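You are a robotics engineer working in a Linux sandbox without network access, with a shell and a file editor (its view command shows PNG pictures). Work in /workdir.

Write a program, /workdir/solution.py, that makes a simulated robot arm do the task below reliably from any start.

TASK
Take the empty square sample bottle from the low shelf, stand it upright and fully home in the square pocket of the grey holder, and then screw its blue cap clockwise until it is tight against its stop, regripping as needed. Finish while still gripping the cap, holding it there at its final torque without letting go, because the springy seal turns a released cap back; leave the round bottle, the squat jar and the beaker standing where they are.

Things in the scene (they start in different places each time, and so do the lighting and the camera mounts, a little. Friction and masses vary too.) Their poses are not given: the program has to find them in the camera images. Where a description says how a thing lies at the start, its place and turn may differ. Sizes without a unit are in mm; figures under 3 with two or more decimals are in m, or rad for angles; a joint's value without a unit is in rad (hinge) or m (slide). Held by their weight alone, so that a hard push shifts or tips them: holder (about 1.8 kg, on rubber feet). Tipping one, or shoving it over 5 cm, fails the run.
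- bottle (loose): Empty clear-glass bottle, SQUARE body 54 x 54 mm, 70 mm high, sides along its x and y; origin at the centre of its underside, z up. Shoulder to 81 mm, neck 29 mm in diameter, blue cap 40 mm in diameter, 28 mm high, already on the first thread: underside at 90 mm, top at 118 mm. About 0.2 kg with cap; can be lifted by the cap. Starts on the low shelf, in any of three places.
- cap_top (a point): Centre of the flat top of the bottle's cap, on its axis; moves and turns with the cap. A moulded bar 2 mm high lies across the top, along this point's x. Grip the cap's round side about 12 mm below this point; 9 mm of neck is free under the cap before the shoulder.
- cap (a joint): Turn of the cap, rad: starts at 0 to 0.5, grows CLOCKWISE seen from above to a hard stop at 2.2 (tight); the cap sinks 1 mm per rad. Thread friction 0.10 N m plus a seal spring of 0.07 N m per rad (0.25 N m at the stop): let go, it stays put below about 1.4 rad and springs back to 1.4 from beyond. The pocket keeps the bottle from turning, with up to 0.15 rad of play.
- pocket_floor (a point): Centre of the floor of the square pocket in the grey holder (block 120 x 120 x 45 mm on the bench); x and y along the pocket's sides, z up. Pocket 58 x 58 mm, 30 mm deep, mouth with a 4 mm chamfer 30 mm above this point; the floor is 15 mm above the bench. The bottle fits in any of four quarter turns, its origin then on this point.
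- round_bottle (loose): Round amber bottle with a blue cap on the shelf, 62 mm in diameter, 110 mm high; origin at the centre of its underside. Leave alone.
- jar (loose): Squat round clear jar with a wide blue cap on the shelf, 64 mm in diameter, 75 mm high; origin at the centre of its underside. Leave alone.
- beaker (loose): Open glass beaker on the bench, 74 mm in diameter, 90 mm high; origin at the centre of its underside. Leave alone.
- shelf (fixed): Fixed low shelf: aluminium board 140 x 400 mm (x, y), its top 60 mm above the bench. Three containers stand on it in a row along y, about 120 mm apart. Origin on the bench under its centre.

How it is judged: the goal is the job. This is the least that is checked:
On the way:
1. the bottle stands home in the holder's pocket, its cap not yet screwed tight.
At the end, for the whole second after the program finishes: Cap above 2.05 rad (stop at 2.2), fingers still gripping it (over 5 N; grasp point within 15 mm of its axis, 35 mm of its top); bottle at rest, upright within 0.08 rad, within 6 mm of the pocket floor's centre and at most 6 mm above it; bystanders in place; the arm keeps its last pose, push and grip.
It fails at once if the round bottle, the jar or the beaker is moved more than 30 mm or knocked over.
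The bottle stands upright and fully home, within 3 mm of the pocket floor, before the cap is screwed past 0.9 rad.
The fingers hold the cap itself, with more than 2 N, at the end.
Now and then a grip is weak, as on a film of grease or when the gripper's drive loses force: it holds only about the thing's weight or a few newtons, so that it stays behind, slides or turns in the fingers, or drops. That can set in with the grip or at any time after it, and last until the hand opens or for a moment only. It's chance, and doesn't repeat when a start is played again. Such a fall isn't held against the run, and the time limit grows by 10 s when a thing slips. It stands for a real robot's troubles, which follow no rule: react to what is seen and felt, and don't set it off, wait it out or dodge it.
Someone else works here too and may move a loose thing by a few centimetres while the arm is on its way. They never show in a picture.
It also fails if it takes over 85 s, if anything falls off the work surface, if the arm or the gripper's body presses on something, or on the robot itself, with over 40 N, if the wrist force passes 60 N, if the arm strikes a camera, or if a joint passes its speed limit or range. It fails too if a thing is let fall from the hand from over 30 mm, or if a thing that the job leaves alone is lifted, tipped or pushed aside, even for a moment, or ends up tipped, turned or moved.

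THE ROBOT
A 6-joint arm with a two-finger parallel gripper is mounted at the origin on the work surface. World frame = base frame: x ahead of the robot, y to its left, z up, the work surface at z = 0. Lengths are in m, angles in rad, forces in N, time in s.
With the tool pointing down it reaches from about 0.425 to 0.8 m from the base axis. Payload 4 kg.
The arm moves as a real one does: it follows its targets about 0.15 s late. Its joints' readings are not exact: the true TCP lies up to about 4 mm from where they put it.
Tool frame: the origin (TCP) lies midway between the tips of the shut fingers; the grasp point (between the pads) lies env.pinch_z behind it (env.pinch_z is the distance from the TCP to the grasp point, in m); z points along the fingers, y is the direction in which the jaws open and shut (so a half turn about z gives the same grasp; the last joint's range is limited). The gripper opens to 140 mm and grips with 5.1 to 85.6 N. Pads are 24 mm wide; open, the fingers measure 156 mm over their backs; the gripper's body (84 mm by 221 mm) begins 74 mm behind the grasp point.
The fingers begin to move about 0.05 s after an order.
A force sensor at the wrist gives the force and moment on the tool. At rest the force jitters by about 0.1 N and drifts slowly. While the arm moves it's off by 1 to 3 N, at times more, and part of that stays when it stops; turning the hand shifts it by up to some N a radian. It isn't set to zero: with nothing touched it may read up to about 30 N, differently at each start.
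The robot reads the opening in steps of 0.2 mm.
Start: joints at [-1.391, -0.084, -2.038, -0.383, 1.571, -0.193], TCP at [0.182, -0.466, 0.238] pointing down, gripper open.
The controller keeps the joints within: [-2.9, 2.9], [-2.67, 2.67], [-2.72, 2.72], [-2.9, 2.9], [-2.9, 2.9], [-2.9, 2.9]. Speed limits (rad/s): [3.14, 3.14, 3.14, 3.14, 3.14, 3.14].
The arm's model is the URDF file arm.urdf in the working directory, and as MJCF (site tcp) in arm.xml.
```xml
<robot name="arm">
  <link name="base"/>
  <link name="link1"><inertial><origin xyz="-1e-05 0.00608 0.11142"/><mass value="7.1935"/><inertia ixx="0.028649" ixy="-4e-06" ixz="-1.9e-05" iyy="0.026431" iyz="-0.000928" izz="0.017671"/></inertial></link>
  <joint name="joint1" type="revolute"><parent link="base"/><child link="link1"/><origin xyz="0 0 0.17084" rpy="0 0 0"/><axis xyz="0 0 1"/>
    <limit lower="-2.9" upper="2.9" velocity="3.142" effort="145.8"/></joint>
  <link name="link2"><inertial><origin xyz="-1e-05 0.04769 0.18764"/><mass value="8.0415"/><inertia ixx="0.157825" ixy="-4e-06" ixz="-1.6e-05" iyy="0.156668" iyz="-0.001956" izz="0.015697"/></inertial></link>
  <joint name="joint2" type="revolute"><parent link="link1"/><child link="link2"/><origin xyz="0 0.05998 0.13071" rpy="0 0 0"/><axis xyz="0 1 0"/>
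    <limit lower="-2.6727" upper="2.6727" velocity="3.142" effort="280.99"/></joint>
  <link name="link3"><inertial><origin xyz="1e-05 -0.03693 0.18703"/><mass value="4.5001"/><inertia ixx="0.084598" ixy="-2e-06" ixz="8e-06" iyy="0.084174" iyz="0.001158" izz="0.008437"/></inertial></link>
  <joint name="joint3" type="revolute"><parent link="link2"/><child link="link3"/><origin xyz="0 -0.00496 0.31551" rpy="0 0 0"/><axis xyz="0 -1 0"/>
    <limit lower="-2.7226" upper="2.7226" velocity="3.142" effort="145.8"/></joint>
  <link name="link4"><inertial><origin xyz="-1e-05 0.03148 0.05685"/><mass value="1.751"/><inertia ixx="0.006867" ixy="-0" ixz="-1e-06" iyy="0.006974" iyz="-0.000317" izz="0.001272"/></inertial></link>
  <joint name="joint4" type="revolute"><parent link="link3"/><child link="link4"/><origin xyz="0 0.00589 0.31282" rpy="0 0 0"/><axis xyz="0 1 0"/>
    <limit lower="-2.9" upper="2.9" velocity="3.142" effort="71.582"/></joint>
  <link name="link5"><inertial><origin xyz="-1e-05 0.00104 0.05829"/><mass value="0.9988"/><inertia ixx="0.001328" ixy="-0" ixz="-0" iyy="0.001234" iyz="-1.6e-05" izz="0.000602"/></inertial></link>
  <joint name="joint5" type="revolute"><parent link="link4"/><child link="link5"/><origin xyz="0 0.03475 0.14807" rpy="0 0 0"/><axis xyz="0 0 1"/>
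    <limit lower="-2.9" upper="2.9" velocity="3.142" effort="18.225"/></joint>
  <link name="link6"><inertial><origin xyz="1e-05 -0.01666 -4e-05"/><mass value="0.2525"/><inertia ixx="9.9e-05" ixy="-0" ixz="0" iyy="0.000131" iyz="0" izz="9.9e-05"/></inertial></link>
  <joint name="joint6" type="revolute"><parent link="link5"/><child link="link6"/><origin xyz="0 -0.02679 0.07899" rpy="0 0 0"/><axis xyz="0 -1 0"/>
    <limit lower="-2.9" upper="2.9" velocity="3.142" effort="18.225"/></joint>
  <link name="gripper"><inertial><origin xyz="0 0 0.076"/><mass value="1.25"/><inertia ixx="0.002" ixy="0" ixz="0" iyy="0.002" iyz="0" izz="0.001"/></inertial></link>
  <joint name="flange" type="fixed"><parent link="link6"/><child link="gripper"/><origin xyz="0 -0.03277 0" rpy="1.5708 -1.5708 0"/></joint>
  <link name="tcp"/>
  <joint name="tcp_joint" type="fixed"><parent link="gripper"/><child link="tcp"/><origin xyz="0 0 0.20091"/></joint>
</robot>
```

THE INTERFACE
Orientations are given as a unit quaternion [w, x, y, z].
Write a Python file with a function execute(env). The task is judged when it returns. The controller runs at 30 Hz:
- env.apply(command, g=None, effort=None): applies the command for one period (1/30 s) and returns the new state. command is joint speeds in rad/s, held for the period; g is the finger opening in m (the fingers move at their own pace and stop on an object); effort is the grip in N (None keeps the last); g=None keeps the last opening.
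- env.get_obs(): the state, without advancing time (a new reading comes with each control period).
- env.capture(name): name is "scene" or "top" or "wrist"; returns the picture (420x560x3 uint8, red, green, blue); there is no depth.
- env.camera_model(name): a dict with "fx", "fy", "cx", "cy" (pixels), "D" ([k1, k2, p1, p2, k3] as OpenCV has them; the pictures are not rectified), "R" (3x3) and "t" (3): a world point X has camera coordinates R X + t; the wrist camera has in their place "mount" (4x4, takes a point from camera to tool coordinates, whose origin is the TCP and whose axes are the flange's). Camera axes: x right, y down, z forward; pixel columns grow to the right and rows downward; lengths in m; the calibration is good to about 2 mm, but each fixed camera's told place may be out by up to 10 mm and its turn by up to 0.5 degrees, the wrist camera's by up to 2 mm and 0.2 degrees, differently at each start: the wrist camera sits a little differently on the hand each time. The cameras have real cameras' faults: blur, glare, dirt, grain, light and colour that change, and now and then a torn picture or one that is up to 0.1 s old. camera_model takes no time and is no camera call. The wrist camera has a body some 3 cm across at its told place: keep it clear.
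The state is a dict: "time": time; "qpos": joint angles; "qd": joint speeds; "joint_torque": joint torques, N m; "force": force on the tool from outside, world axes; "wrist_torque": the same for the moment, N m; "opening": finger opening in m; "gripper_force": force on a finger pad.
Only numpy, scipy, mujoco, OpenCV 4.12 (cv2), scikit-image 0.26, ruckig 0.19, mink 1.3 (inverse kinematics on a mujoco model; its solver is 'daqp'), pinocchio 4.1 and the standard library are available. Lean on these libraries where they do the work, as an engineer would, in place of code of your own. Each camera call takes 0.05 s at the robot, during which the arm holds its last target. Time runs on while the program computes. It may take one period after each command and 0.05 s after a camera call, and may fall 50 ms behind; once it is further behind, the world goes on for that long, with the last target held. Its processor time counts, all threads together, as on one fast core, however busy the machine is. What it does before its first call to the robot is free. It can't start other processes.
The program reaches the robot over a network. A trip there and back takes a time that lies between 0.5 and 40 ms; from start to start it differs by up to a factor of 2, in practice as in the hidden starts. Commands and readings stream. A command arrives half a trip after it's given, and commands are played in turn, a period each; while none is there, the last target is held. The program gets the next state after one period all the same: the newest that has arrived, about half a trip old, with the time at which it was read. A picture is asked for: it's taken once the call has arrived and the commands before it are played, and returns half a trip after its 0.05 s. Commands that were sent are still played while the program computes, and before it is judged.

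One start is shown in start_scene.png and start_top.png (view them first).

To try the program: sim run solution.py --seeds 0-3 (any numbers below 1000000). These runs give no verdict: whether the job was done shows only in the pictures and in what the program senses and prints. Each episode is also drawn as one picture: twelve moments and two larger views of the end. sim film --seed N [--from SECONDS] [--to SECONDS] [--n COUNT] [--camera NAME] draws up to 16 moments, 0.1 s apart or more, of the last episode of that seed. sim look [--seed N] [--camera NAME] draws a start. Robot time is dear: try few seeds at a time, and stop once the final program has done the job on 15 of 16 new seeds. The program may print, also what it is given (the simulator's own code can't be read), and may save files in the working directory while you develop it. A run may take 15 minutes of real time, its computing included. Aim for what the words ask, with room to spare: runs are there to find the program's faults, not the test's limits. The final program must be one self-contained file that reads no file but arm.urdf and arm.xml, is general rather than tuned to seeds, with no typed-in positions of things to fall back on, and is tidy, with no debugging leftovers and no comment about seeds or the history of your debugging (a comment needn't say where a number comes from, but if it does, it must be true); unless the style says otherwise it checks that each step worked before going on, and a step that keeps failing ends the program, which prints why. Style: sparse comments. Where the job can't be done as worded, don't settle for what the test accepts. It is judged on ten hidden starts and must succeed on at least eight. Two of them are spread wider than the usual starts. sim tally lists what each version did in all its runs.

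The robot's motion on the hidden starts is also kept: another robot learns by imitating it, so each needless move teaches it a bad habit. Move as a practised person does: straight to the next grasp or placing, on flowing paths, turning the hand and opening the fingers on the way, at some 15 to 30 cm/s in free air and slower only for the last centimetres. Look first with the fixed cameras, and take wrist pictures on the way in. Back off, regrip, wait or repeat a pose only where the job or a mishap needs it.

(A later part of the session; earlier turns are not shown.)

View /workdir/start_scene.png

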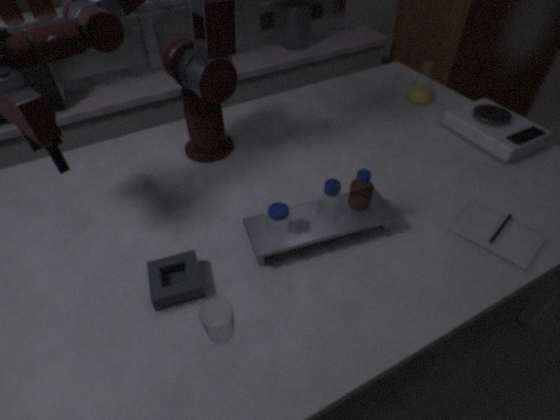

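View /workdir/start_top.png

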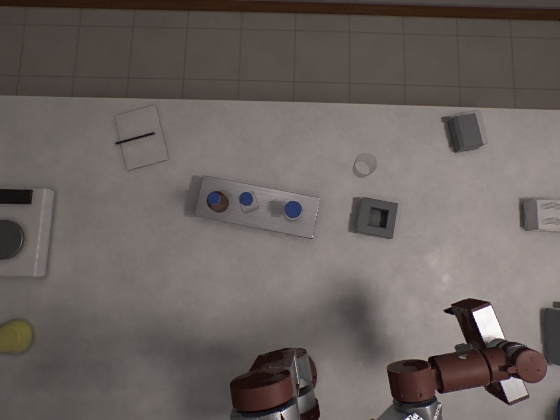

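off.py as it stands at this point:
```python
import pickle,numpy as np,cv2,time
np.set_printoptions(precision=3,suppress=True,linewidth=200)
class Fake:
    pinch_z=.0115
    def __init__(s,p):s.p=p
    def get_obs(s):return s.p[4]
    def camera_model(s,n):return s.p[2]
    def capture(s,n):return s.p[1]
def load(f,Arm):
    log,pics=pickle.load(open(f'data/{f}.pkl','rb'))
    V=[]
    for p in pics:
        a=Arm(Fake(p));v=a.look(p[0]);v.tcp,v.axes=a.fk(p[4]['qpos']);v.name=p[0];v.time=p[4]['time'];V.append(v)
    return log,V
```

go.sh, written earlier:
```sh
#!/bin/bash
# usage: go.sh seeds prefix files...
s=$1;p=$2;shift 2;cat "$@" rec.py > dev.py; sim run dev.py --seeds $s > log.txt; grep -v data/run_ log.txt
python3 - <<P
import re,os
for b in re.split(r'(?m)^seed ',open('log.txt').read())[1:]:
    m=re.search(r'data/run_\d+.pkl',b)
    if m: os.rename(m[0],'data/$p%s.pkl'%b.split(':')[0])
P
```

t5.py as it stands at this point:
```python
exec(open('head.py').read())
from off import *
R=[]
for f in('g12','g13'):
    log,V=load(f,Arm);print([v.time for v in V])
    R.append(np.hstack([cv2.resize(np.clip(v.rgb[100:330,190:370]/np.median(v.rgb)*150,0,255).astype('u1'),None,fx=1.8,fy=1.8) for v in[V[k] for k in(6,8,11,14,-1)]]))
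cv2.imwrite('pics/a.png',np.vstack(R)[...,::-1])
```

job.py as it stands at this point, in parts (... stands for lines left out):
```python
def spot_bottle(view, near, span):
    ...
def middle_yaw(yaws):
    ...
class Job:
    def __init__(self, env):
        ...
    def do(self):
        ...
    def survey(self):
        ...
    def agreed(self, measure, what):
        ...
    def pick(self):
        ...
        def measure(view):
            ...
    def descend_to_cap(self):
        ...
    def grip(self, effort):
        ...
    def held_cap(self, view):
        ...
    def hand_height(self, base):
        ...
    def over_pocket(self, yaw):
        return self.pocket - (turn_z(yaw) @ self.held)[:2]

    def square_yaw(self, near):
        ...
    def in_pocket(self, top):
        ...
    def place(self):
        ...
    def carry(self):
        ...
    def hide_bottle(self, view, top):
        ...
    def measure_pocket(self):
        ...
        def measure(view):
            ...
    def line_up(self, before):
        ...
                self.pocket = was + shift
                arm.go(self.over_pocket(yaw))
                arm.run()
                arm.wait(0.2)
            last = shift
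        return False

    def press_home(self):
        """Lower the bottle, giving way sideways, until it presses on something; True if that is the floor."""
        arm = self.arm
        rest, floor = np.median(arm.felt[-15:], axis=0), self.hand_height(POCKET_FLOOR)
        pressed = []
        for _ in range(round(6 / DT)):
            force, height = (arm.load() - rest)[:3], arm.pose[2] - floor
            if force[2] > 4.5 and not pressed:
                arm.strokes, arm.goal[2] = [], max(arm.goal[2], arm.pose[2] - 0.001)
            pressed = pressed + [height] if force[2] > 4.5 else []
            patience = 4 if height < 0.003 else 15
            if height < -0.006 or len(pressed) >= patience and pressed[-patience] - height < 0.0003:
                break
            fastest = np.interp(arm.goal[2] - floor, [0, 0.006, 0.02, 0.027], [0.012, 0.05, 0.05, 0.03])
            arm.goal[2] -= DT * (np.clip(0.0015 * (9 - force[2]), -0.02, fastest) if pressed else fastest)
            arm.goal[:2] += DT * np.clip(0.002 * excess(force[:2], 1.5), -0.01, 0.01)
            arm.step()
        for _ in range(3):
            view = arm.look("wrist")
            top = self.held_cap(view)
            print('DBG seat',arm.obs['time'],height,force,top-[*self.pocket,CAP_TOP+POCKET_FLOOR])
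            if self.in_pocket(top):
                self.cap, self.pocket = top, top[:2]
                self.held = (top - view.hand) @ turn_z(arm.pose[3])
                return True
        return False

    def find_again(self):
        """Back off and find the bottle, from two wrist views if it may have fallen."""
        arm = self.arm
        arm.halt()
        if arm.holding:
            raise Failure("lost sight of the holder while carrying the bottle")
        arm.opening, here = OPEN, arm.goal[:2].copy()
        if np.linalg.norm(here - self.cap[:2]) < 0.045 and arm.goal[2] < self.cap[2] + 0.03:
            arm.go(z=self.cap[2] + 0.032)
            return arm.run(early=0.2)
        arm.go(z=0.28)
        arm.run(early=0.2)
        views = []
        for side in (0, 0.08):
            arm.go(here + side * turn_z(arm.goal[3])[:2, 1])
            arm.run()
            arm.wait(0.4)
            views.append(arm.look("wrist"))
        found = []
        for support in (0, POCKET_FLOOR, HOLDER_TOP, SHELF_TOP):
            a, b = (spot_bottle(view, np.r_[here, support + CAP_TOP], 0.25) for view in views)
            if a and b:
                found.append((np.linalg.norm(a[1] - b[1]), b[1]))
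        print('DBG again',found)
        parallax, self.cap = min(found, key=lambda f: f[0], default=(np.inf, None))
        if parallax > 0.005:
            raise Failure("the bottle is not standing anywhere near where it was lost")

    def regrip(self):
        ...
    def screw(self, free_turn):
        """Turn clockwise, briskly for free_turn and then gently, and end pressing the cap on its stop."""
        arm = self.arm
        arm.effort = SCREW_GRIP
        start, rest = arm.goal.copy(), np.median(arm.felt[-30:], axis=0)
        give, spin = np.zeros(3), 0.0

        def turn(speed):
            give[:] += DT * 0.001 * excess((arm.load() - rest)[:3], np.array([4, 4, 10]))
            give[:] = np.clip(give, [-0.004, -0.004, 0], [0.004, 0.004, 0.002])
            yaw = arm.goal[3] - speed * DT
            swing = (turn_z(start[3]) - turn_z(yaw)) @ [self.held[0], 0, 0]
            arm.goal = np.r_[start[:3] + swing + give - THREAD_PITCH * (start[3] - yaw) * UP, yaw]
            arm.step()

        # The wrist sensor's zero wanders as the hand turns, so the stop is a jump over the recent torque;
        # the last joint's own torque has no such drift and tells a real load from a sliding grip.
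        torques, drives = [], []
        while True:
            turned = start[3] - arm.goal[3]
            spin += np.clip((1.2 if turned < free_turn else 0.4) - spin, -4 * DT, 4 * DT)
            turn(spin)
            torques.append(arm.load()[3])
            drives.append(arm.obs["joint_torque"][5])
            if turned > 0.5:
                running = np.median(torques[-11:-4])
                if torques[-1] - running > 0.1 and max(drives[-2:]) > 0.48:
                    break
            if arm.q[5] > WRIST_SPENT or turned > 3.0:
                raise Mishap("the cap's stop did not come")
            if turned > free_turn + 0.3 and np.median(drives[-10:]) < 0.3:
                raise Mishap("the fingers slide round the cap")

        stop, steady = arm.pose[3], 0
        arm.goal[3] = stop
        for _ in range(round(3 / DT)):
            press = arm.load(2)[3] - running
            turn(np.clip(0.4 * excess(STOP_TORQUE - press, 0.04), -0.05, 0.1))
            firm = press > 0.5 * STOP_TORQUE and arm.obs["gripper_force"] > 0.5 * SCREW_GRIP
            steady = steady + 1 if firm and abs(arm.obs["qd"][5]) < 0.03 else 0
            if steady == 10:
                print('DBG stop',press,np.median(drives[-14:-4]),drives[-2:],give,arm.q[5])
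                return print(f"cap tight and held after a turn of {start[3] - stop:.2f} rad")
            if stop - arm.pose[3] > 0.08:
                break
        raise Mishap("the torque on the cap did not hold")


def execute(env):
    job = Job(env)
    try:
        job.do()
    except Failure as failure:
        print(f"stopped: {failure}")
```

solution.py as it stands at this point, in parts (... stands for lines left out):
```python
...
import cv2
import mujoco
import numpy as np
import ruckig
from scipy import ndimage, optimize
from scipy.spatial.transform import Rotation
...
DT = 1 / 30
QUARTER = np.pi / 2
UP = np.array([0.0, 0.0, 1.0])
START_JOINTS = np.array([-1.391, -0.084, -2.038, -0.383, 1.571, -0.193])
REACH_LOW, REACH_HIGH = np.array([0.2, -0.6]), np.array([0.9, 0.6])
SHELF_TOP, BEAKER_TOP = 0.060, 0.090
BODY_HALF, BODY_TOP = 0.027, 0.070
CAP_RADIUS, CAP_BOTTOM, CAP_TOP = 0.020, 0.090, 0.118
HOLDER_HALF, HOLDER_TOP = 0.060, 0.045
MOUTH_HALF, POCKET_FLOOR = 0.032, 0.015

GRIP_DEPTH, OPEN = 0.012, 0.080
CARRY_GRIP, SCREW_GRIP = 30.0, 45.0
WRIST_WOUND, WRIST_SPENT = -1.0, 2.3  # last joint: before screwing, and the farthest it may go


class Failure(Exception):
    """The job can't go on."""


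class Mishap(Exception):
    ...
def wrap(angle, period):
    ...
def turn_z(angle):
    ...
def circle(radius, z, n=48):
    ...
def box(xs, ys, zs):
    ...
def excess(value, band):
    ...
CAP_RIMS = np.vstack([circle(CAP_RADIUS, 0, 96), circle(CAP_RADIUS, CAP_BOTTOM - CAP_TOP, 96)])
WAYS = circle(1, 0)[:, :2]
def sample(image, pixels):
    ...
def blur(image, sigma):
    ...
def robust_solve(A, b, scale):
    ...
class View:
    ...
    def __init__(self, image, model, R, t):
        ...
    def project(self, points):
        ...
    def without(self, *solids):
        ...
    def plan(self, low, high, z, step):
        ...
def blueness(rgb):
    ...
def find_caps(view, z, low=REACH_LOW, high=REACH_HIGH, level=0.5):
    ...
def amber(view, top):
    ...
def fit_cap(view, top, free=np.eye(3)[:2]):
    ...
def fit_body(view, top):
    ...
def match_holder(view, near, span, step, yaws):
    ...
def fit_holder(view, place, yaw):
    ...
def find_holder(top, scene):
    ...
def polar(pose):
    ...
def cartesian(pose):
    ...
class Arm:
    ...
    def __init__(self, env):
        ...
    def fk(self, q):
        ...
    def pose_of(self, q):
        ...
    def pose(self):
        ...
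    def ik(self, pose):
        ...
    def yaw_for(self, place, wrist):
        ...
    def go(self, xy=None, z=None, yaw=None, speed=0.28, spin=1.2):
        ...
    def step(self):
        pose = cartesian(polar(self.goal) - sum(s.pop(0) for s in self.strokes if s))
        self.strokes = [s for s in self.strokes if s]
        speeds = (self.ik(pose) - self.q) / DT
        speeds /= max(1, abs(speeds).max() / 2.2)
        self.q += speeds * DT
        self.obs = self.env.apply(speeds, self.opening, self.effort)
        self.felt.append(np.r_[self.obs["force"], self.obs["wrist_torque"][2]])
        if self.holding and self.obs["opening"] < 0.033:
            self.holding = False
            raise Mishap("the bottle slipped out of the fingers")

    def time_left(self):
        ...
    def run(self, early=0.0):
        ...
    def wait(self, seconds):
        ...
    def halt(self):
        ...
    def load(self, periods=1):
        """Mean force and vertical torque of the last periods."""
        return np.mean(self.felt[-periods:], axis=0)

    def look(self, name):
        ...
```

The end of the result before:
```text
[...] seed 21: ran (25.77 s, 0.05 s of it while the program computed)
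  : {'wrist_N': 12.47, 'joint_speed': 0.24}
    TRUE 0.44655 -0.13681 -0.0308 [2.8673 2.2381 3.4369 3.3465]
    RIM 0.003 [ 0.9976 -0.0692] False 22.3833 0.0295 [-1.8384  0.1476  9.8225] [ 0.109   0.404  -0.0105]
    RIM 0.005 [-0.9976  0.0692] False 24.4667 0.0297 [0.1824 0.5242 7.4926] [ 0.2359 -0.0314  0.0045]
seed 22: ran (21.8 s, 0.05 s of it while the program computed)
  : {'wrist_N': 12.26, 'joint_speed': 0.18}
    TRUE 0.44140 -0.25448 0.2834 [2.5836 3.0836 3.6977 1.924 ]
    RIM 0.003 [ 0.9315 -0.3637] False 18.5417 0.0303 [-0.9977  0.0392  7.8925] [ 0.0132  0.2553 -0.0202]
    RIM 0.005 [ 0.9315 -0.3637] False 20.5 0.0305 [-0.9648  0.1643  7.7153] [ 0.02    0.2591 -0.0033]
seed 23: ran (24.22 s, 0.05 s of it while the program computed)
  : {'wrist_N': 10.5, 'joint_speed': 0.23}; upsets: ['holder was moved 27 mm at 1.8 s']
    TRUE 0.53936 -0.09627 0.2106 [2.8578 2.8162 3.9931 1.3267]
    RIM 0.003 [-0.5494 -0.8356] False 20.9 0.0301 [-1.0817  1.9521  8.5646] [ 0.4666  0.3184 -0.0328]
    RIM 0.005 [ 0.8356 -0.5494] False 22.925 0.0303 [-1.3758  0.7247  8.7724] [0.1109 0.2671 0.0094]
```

```bash
cd /workdir; cat > t6.py <<'E'
exec(open('head.py').read()+open('job.py').read())
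from off import *
import re
S={}
for b in re.split(r'(?m)^seed ',open('out_h.txt').read())[1:]:
    if 'TRUE' not in b:continue
    s=int(b.split(':')[0]);T=np.array(re.search(r'TRUE (\S+) (\S+) (\S+)',b).groups(),float)
    m=re.search(r'DBG pick (\S+) \[(.*?)\] \[(.*?)\]',b);tp=float(m[1]);cap=np.array(m[2].split(),float);held=np.array(m[3].split(),float)
    log,V=load(f'h{s}',Arm);k=[v.time for v in V].index(tp)
    tr=[float(x) for x in re.findall(r'DBG track (\S+)',b)]
    S[s]=dict(T=T,cap=cap,held=held,V=V,k=k,log=log,tr=tr,rim=re.findall(r'RIM (\S+) \[(.*?)\] \S+ (\S+)',b))
yawof=lambda v:np.arctan2(v.axes[1,0],v.axes[0,0])
E
cat > t7.py <<'E'
exec(open('t6.py').read())
R=[]
for s,d in S.items():
    V,k,T=d['V'],d['k'],d['T'];Rz=turn_z(T[2])[:2,:2];true=T[:2]+Rz@d['held'][:2]
    hy0=find_holder(V[0],V[1])[2];out=[]
    for v in V[k+1:]:
        if v.hand[2]<.2:continue
        v.clear=v.without(CAP_RIMS*[1.15,1.15,1]+v.hand+turn_z(yawof(v))@d['held'])
        m=match_holder(v,true,.07,.003,hy0+np.radians(np.arange(-20,21,4)));h,hy=fit_holder(v,*m[1:])
        if not out:
            a,b=np.mgrid[-200:200,-200:200]*.0004
            g=sample(v.grey,v.project(np.stack([a,b,0*a],-1)@turn_z(hy).T+[*h,.045]))
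            g=cv2.cvtColor(np.clip(110+(g-np.median(g))*220,0,255).astype('u1'),cv2.COLOR_GRAY2BGR)
            for r in(150,82,72):
                for q in(-1,1): g[200+q*r,200-r:200+r:5]=g[200-r:200+r:5,200+q*r]=(0,0,255)
            e=(v.eye[:2]-h)@turn_z(hy)[:2,:2]/.0004+200;cv2.circle(g,(int(e[1]),int(e[0])),4,(0,255,0));cv2.putText(g,str(s),(5,20),0,.6,(255,0,0));R.append(g)
        out.append(((h-true)@Rz*1e3).round(1))
    A=np.array([np.r_[l[3]['time'],l[3]['force'],l[3]['wrist_torque']] for l in d['log']]);rim=[]
    for off,dd,t in d['rim']:
        dd=np.array(dd.split(),float);i=np.searchsorted(A[:,0],float(t));j=i-1
        while A[j,3]>A[i-1,3]-6:j-=1
        w=A[i-6:i].mean(0)-A[j-9:j-2].mean(0);F,M=w[1:4],w[4:];L=.296
        r=np.array([-(M[1]+L*F[0]),M[0]-L*F[1]])/F[2];rim.append((np.array([r@dd,r@[-dd[1],dd[0]]])*1e3).round())
    print(s,'held',(d['held']*1e3).round(1),'err',*out,'rim',*rim)
cv2.imwrite('pics/a.png',np.vstack([np.hstack(R[i:i+4]) for i in(0,4,8)]))
E
python3 t7.py
```

View /workdir/pics/a.png

```text
12 held [-0.6  0.9 11.4] err [ 0.4 -2.9] [-0.4 -2.3] [-0.7 -1.7] [-0.9 -1.5] rim [22.  5.] [9. 4.]
13 held [-0.8 -0.4 11.4] err [ 2.  -1.6] [ 1.5 -2.7] [ 1.  -0.5] [ 1.  -0.5] rim [27. -8.] [27.  8.]
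14 held [-0.7  0.2 11.3] err [ 0.4 -1.3] [ 0.4 -1.2] rim [30.  7.] [10. -4.]
15 held [-0.4  2.6 11.4] err [-0.3 -2.4] [-0.2 -2.3] rim [24. 12.] [ 10. -15.]
16 held [-0.7  1.  11.4] err [-0.1 -1.5] [-0.7 -1.7] rim [36.  7.] [ 28. -12.]
17 held [-0.9  1.  11.4] err [ 0.6 -0.3] [ 0.5 -0.2] rim [ 13. -18.] [ 7. -8.]
18 held [-0.6  0.3 11.4] err [0.5 0.1] [0.3 0.1] rim [ 2. 12.] [1. 9.]
19 held [-0.8  1.7 11.3] err [ 0.5 -2.2] [-0.  -1.9] [-0.4 -1.8] [-0.4 -1.8] rim [26. 11.] [ 22. -19.]
20 held [-0.6  0.3 11.5] err [-1.5  0.2] [-1.3  0.3] rim [19.  5.] [24. -6.]
21 held [-0.6  0.6 11.4] err [ 2.1 -0.4] [ 2.  -0.6] rim [22. 13.] [17. -9.]
22 held [-0.8  0.6 11.4] err [ 1.  -1.1] [ 1.1 -1. ] rim [ 31. -17.] [11. 10.]
23 held [-0.6  0.5 11.3] err [ 1.4 -1.1] [ 1.4 -1.1] rim [9. 7.] [25. -5.]
```

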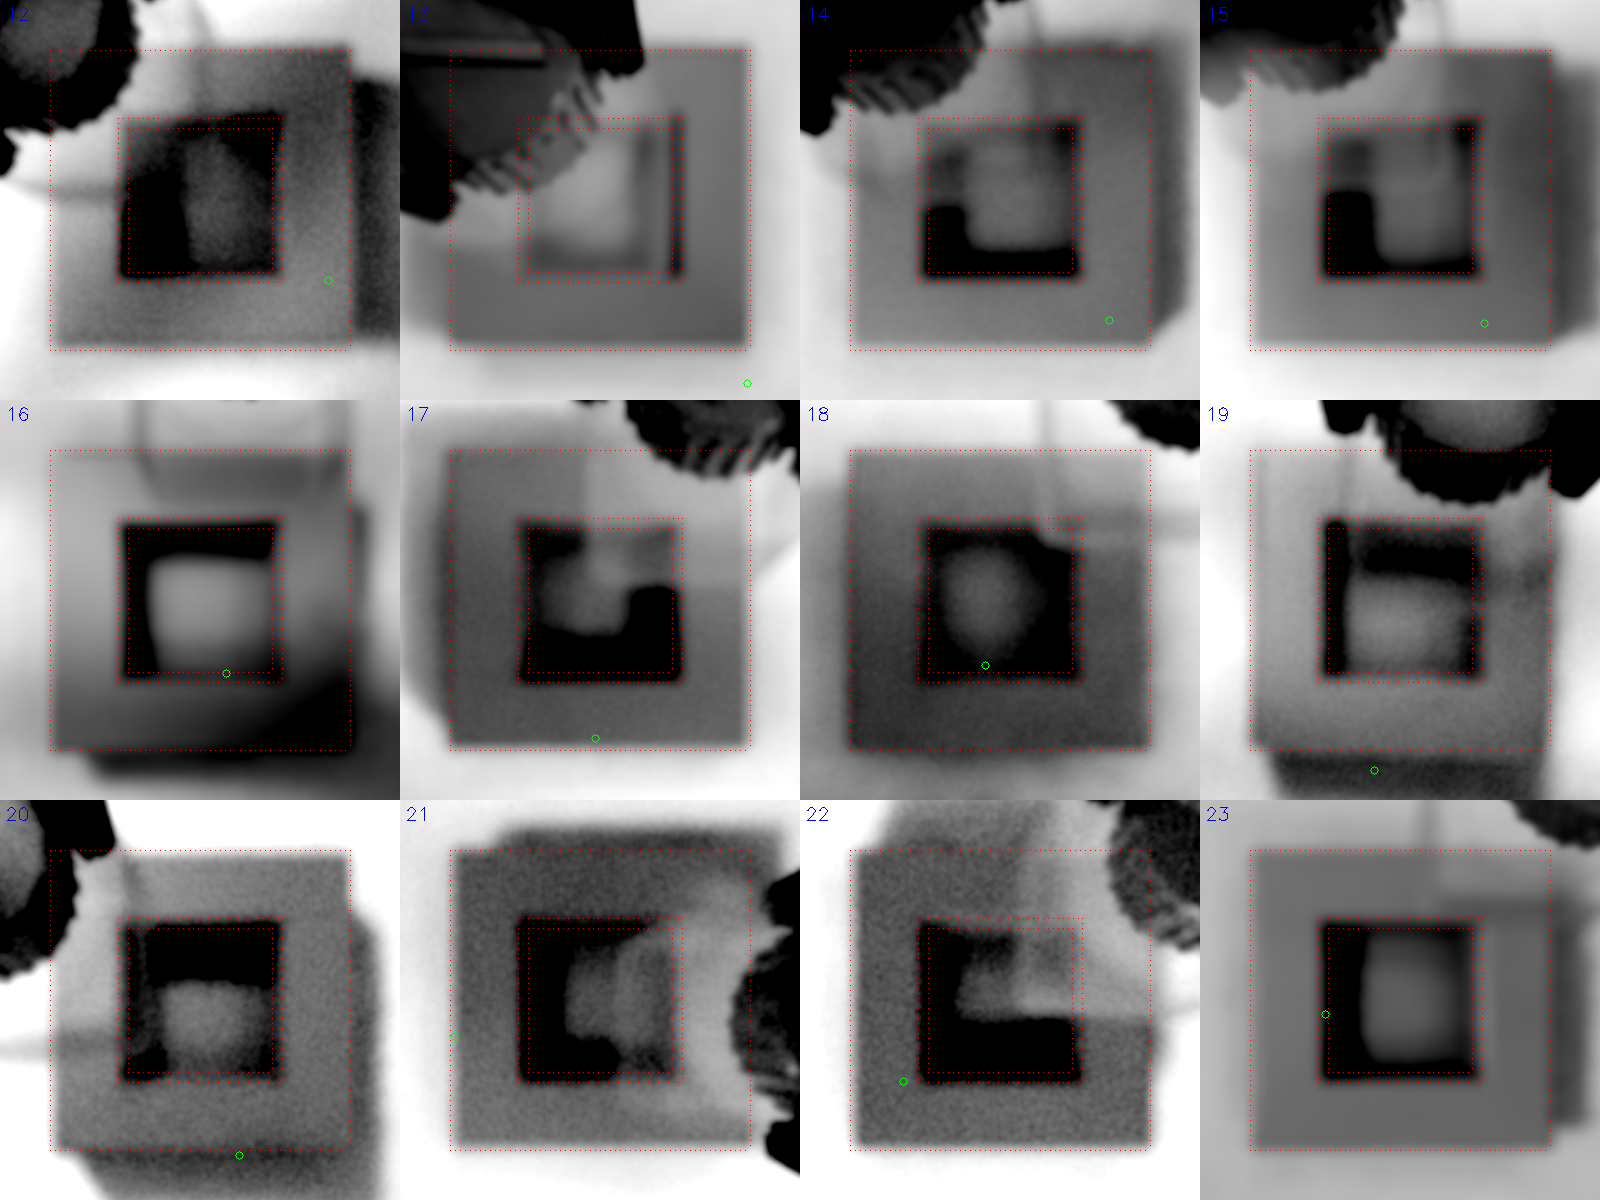

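```bash
cd /workdir; cat > t7.py <<'E'
exec(open('t6.py').read())
rows=[]
for s,d in S.items():
    V,k,T=d['V'],d['k'],d['T'];Rz=turn_z(T[2])[:2,:2];true=T[:2]+Rz@d['held'][:2]
    hy0=find_holder(V[0],V[1])[2];rel=fit_body(V[k],d['cap'])[0]-yawof(V[k])
    hi,lo=V[k+2],[v for v in V if v.time==d['tr'][0]][0]
    top=lambda v:v.hand+turn_z(yawof(v))@d['held']
    hs=[((fit_cap(v,top(v))[0]-v.hand)@turn_z(yawof(v)))[:2] for v in(hi,lo)]
    pre=(fit_cap(V[k-1],d['cap'])[0]-d['cap'])@turn_z(yawof(V[k]))
    for v in(hi,lo):v.clear=v.without(CAP_RIMS*[1.15,1.15,1]+top(v))
    m=match_holder(hi,true,.07,.003,hy0+np.radians(np.arange(-20,21,4)));h,hy=fit_holder(hi,*m[1:])
    hl=fit_holder(lo,h,hy)[0]
    for v in(hi,lo):v.clear=v.without(box((-.029,.029),(-.029,.029),(-.118,-.048))@turn_z(rel+yawof(v)).T+top(v))
    sh,l=track_holder(hi,lo,h,hy)
    r=np.r_[d['held'][:2],hs[0],hs[1],pre[:2],(h-true)@Rz,(h+sh-true)@Rz,(hl-true)@Rz,h-true]*1e3;rows.append(r)
    print(s,' | '.join('%4.1f %4.1f'%tuple(p) for p in r.reshape(-1,2)))
print('held, hi, lo, pre-grip, err hi, err track, err lo, err world');print(np.mean(rows,0).round(1),np.std(rows,0).round(1),sep='\n')
E
python3 t7.py
```

```text
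12 -0.6  0.9 | -0.7  0.9 | -0.6  0.9 |  0.2 -0.5 | -0.4 -2.3 |  1.5 -2.7 |  2.0 -3.2 |  1.8 -1.5
13 -0.8 -0.4 | -0.8 -0.4 | -0.8 -0.4 |  0.4  1.0 |  1.5 -2.7 |  1.6 -0.7 |  1.2 -0.6 |  3.1 -0.2
14 -0.7  0.2 | -0.6  0.4 | -0.7  0.3 |  0.1 -0.0 |  0.4 -1.2 |  1.6 -2.4 |  0.8 -0.8 |  1.2 -0.2
15 -0.4  2.6 | -0.4  2.5 | -0.5  2.7 |  0.0 -2.2 | -0.2 -2.3 |  0.5 -4.4 |  1.2 -1.4 |  1.8 -1.5
16 -0.7  1.0 | -0.7  0.9 | -0.6  1.0 |  0.2 -0.8 | -0.7 -1.7 | -0.3 -2.0 |  0.5 -1.7 |  0.2 -1.8
17 -0.9  1.0 | -0.9  0.9 | -0.9  1.0 |  0.3 -0.9 |  0.5 -0.2 |  1.2  0.0 |  1.4 -0.6 |  0.5  0.2
18 -0.6  0.3 | -0.6  0.3 | -0.6  0.2 |  0.1 -0.1 |  0.3  0.1 |  1.9  1.3 |  2.2 -1.1 |  0.2  0.2
19 -0.8  1.7 | -0.6  1.6 | -0.7  1.6 |  0.3 -1.6 | -0.0 -1.9 |  1.6 -1.8 |  1.0 -2.7 |  1.3 -1.4
20 -0.6  0.3 | -0.5  0.6 | -0.5  0.7 |  0.1  0.1 | -1.3  0.3 | -0.5  1.8 | -0.5  0.8 | -1.2 -0.5
21 -0.6  0.6 | -0.5  0.5 | -0.5  0.4 |  0.2 -0.5 |  2.0 -0.6 |  2.8 -0.2 |  2.9 -2.1 |  2.0 -0.6
22 -0.8  0.6 | -0.6  0.4 | -0.5  0.5 |  0.4 -0.3 |  1.1 -1.0 |  1.7 -0.9 |  1.1 -1.0 |  1.3 -0.6
23 -0.6  0.5 | -0.6  0.5 | -0.6  0.5 |  1.4 -0.0 |  1.4 -1.1 |  1.4 -1.1 |  0.6 -0.3 |  1.5 -0.7
held, hi, lo, pre-grip, err hi, err track, err lo, err world
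[-0.7  0.8 -0.6  0.8 -0.6  0.8  0.3 -0.5  0.4 -1.2  1.2 -1.1  1.2 -1.2  1.1 -0.7]
[0.1 0.7 0.1 0.7 0.1 0.7 0.3 0.8 0.9 1.  0.9 1.7 0.8 1.  1.1 0.7]
```

```bash
cd /workdir; cat > t8.py <<'E'
exec(open('t6.py').read())
R=[]
for s in(15,19,12):
    d=S[s];V,k=d['V'],d['k'];rel=fit_body(V[k],d['cap'])[0]-yawof(V[k]);row=[]
    lo=[i for i,v in enumerate(V) if v.time==d['tr'][0]][0]
    for v in(V[k-1],V[k],V[k+2],V[lo+1]):
        g=cv2.resize(v.grey[140:320,220:340],None,fx=3.5,fy=3.5,interpolation=cv2.INTER_CUBIC)
        g=cv2.cvtColor(cv2.createCLAHE(4,(3,3)).apply(np.clip(g*45,0,255).astype('u1')),cv2.COLOR_GRAY2BGR)
        top=v.hand+turn_z(yawof(v))@d['held']
        for p in np.vstack([v.project(box((-.027,.027),(-.027,.027),(-.118,-.048))@turn_z(rel+yawof(v)).T+top),v.project(circle(.02,0,16)+top)]):
            cv2.circle(g,tuple(((p-[220,140]+.5)*3.5).astype(int).tolist()),2,(0,0,255),-1)
        row.append(g)
    R.append(np.hstack(row))
    a=Arm(Fake((0,0,0,0,d['log'][0][3])));print(V[k].model['mount'][:3,3],V[k-1].hand*1e3,V[k].hand*1e3)
cv2.imwrite('pics/a.png',np.vstack(R))
E
python3 t8.py
```

View /workdir/pics/a.png

```text
[ 0.078 -0.003 -0.18 ] [491.916 146.037 168.719] [493.059 146.028 166.586]
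[ 0.078 -0.003 -0.18 ] [571.876 147.971 168.931] [572.773 148.24  166.662]
[ 0.078 -0.003 -0.18 ] [501.205 315.422 168.828] [502.118 315.79  166.611]
```

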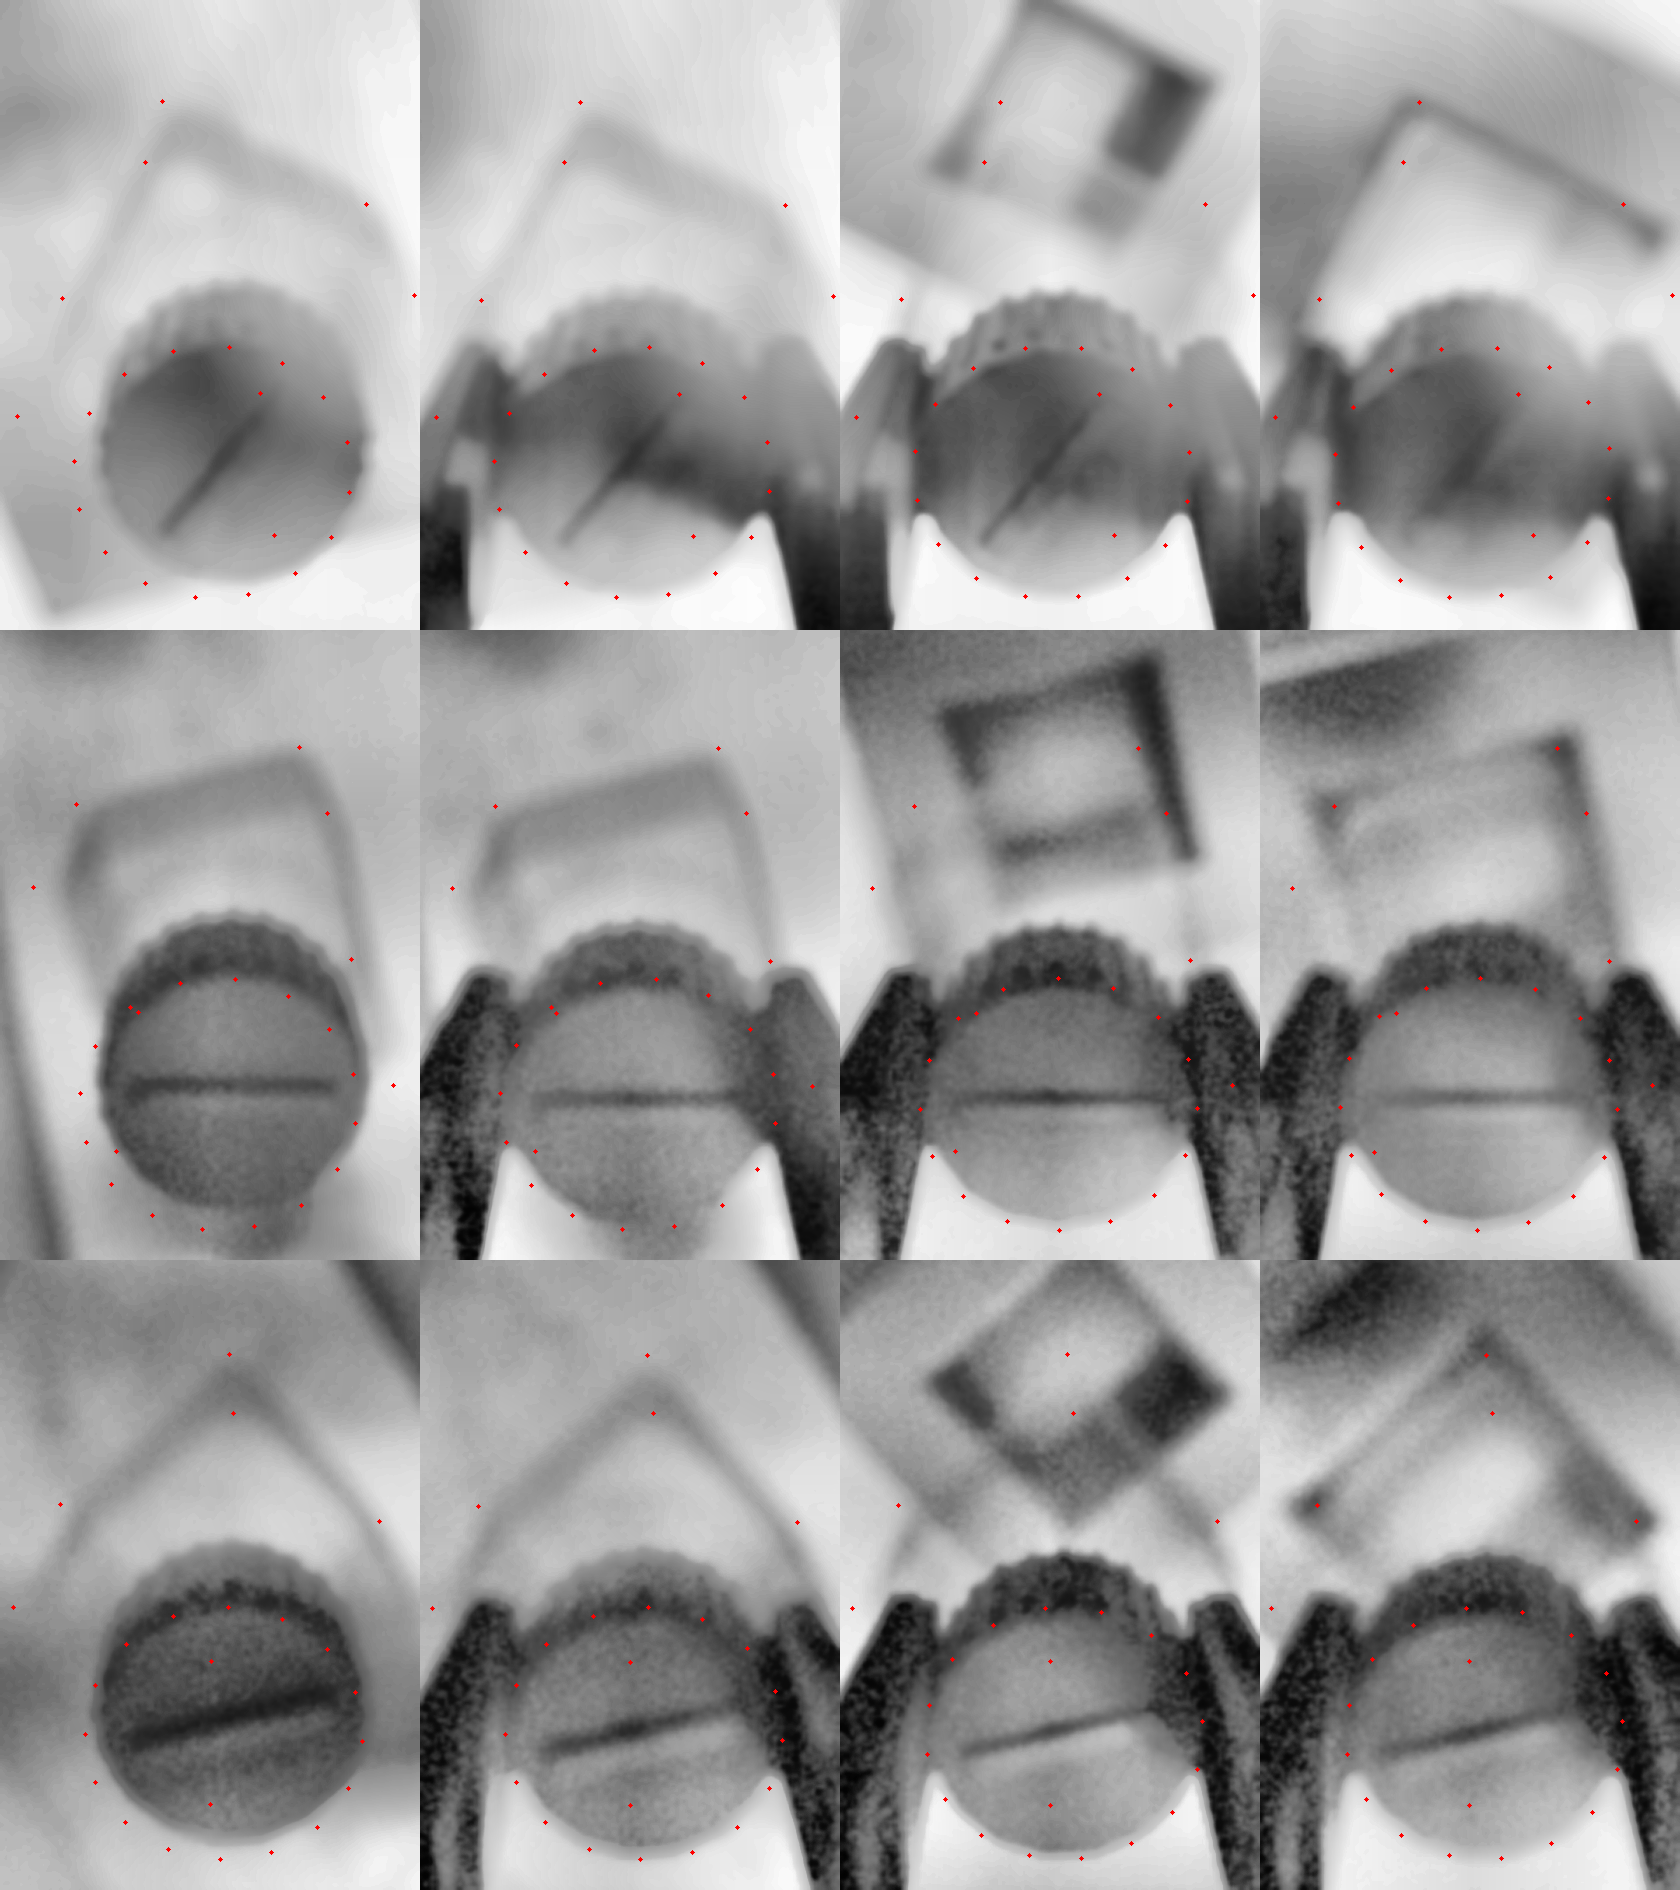

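```bash
cd /workdir; python3 - <<'E'
s=open('head.py').read()
s=s.replace('self.obs["wrist_torque"][2]]','self.obs["wrist_torque"]]').replace('Mean force and vertical torque of','Mean wrist force and moment over')
s=s.replace('WRIST_WOUND, WRIST_SPENT =','AIM_TRIM = np.array([-0.0004, 0.0011, 0])  # hand axes; mean aiming error, found by touching the pocket\'s walls\nFLANGE_TO_GRASP = 0.189\nWRIST_WOUND, WRIST_SPENT =')
open('head.py','w').write(s)
s=open('job.py').read()
s=s.replace('return self.pocket - (turn_z(yaw) @ self.held)[:2]','return self.pocket + (turn_z(yaw) @ (AIM_TRIM - self.held))[:2]')
a,b=s.index('    def press_home'),s.index('    def find_again')
s=s[:a]+'''    def press_down(self):
        """Lower the bottle, giving way sideways, until it presses on something: (height over the floor, load)."""
        arm = self.arm
        rest, floor = np.median(arm.felt[-6:], axis=0), self.hand_height(POCKET_FLOOR)
        pressed = []
        for _ in range(round(5 / DT)):
            force, height = (arm.load() - rest)[:3], arm.pose[2] - floor
            if force[2] > 4.5 and not pressed:
                arm.strokes, arm.goal[2] = [], max(arm.goal[2], arm.pose[2] - 0.0015)
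            pressed = pressed + [height] if force[2] > 4.5 else []
            patience = 4 if height < 0.002 else 7 if height > 0.026 else 15
            if height < -0.006 or len(pressed) >= patience and pressed[-patience] - height < 0.0005:
                break
            fastest = np.interp(arm.goal[2] - floor, [0, 0.006, 0.02, 0.027], [0.012, 0.05, 0.05, 0.03])
            arm.goal[2] -= DT * (np.clip(0.0015 * (12 - force[2]), -0.02, fastest) if pressed else fastest)
            if height < 0.026:
                arm.goal[:2] += DT * np.clip(0.002 * excess(force[:2], 1.5), -0.01, 0.01)
            arm.step()
        return height, arm.load(5) - rest

    def press_home(self):
        """Seat the bottle, easing it away from whichever side of the rim it meets; True once it is home."""
        arm = self.arm
        height, load = self.press_down()
        for _ in range(4):
            if height < 0.024:
                break
            depth = FLANGE_TO_GRASP + CAP_TOP - self.held[2]
            away = np.array([load[4], -load[3]]) + depth * load[:2]
            print('DBG nudge',arm.obs['time'],height,away/load[2])
            arm.go(z=arm.pose[2] + 0.0025)
            arm.run(early=0.1)
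            arm.go(arm.goal[:2] + 0.002 * away / np.linalg.norm(away))
            arm.run()
            arm.wait(0.13)
            height, load = self.press_down()
        for _ in range(3):
            view = arm.look("wrist")
            top = self.held_cap(view)
            print('DBG seat',arm.obs['time'],height,load[:3],top-[*self.pocket,CAP_TOP+POCKET_FLOOR])
            if self.in_pocket(top):
                self.cap, self.pocket = top, top[:2]
                self.held = (top - view.hand) @ turn_z(arm.pose[3])
                return True
        return False

'''+s[b:]
a,b=s.index("        # The wrist sensor's zero"),s.index('def execute')
s=s[:a]+'''        # The wrist sensor's zero wanders as the hand turns, so the stop is a jump above the torque's trend;
        # the last joint's own torque has no such drift and tells a real load from a sliding grip.
        angles, torques, drives = [], [], []
        while True:
            turned = start[3] - arm.goal[3]
            spin += np.clip((1.2 if turned < free_turn else 0.35) - spin, -3.5 * DT, 3.5 * DT)
            turn(spin)
            angles.append(arm.pose[3])
            torques.append(arm.load()[5])
            drives.append(arm.obs["joint_torque"][5])
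            if turned > 0.7:
                trend = np.poly1d(np.polyfit(angles[-18:-5], torques[-18:-5], 1))
                if torques[-1] - trend(angles[-1]) > 0.15 and max(drives[-2:]) > 0.56:
                    break
            if arm.q[5] > WRIST_SPENT or turned > 3.0:
                raise Mishap("the cap's stop did not come")
            if turned > free_turn + 0.3 and np.median(drives[-10:]) < 0.3:
                raise Mishap("the fingers slide round the cap")

        stop, steady = angles[-1], 0
        arm.goal[3] = stop - 0.01
        for _ in range(round(2 / DT)):
            press = arm.load(2)[5] - trend(stop)
            turn(np.clip(0.3 * excess(STOP_TORQUE - press, 0.06), -0.03, 0.1))
            firm = press > 0.5 * STOP_TORQUE and arm.obs["gripper_force"] > 0.5 * SCREW_GRIP
            steady = steady + 1 if firm and abs(arm.obs["qd"][5]) < 0.03 else 0
            if steady == 10:
                print('DBG stop',np.r_[press,np.median(drives[-14:-4]),drives[-2:],give,arm.q[5]])
                return print(f"cap tight and held after a turn of {start[3] - stop:.2f} rad")
            if stop - arm.pose[3] > 0.06:
                break
        raise Mishap("the torque on the cap did not hold")


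'''+s[b:]
open('job.py','w').write(s)
E
sed -i 's/^STOP_TORQUE = 0.18/STOP_TORQUE = 0.2/' head.py
cat > sum.sh <<'E'
grep -E "seed.*(ran|:)|peaks|nudge|again|regrip|Error|stop|tight|File" $1 | grep -v drawn | sed 's/peaks.*limit)//'
E
./go.sh 12-13 i head.py job.py > o.txt; sh sum.sh o.txt;./go.sh 24-33 i head.py job.py > o.txt; sh sum.sh o.txt
```

```text
seed 12: ran (15.36 s, 0.05 s of it while the program computed)
  : {'wrist_N': 9.35, 'joint_speed': 0.38}
    DBG stop [ 0.1786  0.2892  0.4957  0.7473 -0.      0.      0.      0.1221]
    cap tight and held after a turn of 1.83 rad
seed 13: ran (16.65 s, 0.05 s of it while the program computed)
  : {'wrist_N': 10.85, 'joint_speed': 0.38}; upsets: ['holder was moved 32 mm at 1.3 s']
    DBG stop [ 0.165   0.4471  0.5249  0.6272 -0.0014  0.      0.0003  0.4351]
    cap tight and held after a turn of 2.22 rad
seed 24: ran (15.41 s, 0.05 s of it while the program computed)
  : {'wrist_N': 12.04, 'joint_speed': 0.38}; upsets: ['holder was moved 35 mm at 1.8 s']
    DBG stop [ 0.2099  0.4551  0.468   0.6764 -0.0001 -0.0007  0.0004  0.3941]
    cap tight and held after a turn of 1.94 rad
seed 25: ran (13.18 s, 0.05 s of it while the program computed)
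  : {'wrist_N': 10.37, 'joint_speed': 0.38}
    DBG stop [0.2324 0.4309 0.5555 0.7956 0.     0.0001 0.0001 0.376 ]
    cap tight and held after a turn of 2.00 rad
seed 26: ran (15.18 s, 0.05 s of it while the program computed)
  : {'wrist_N': 10.17, 'joint_speed': 0.38}
    DBG stop [ 0.1229  0.4116  0.4581  0.669  -0.0002  0.0004  0.0003  0.0756]
    cap tight and held after a turn of 1.89 rad
seed 27: ran (14.91 s, 0.05 s of it while the program computed)
  : {'wrist_N': 12.88, 'joint_speed': 0.38}; upsets: ['holder was moved 32 mm at 1.4 s']
    DBG stop [ 0.1837  0.4553  0.5234  0.7857 -0.0014  0.      0.0008  1.3815]
    cap tight and held after a turn of 1.96 rad
seed 28: ran (15.66 s, 0.05 s of it while the program computed)
  : {'wrist_N': 10.95, 'joint_speed': 0.38}
    DBG stop [ 0.1478  0.4498  0.4379  0.5856 -0.0016  0.      0.0003  1.0262]
    cap tight and held after a turn of 2.03 rad
seed 29: ran (15.68 s, 0.06 s of it while the program computed)
  : {'wrist_N': 9.96, 'joint_speed': 0.38}
    DBG stop [ 0.2002  0.4495  0.6247  0.6583 -0.0003  0.      0.0003  1.6343]
    cap tight and held after a turn of 1.95 rad
seed 30: ran (15.22 s, 0.05 s of it while the program computed)
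  : {'wrist_N': 9.69, 'joint_speed': 0.38}
    DBG stop [ 0.1847  0.4369  0.5367  0.7284 -0.0001  0.      0.0003  0.9456]
    cap tight and held after a turn of 2.25 rad
seed 31: ran (15.55 s, 0.05 s of it while the program computed)
  : {'wrist_N': 12.63, 'joint_speed': 0.38}; upsets: ['holder was moved 18 mm at 8.3 s']
    DBG stop [ 0.219   0.4491  0.4385  0.5707 -0.001   0.      0.0006  1.289 ]
    cap tight and held after a turn of 1.95 rad
seed 32: ran (13.13 s)
  : {'wrist_N': 9.18, 'joint_speed': 0.38}
    DBG stop [ 0.1914  0.2671  0.4413  0.5707 -0.0002  0.      0.      0.5472]
    cap tight and held after a turn of 1.78 rad
seed 33: ran (16.37 s)
  : {'wrist_N': 9.03, 'joint_speed': 0.38}; upsets: ['holder was moved 18 mm at 8.5 s']
    DBG stop [ 0.2043  0.4603  0.4824  0.7655 -0.     -0.0004  0.      1.0055]
    cap tight and held after a turn of 2.17 rad
```

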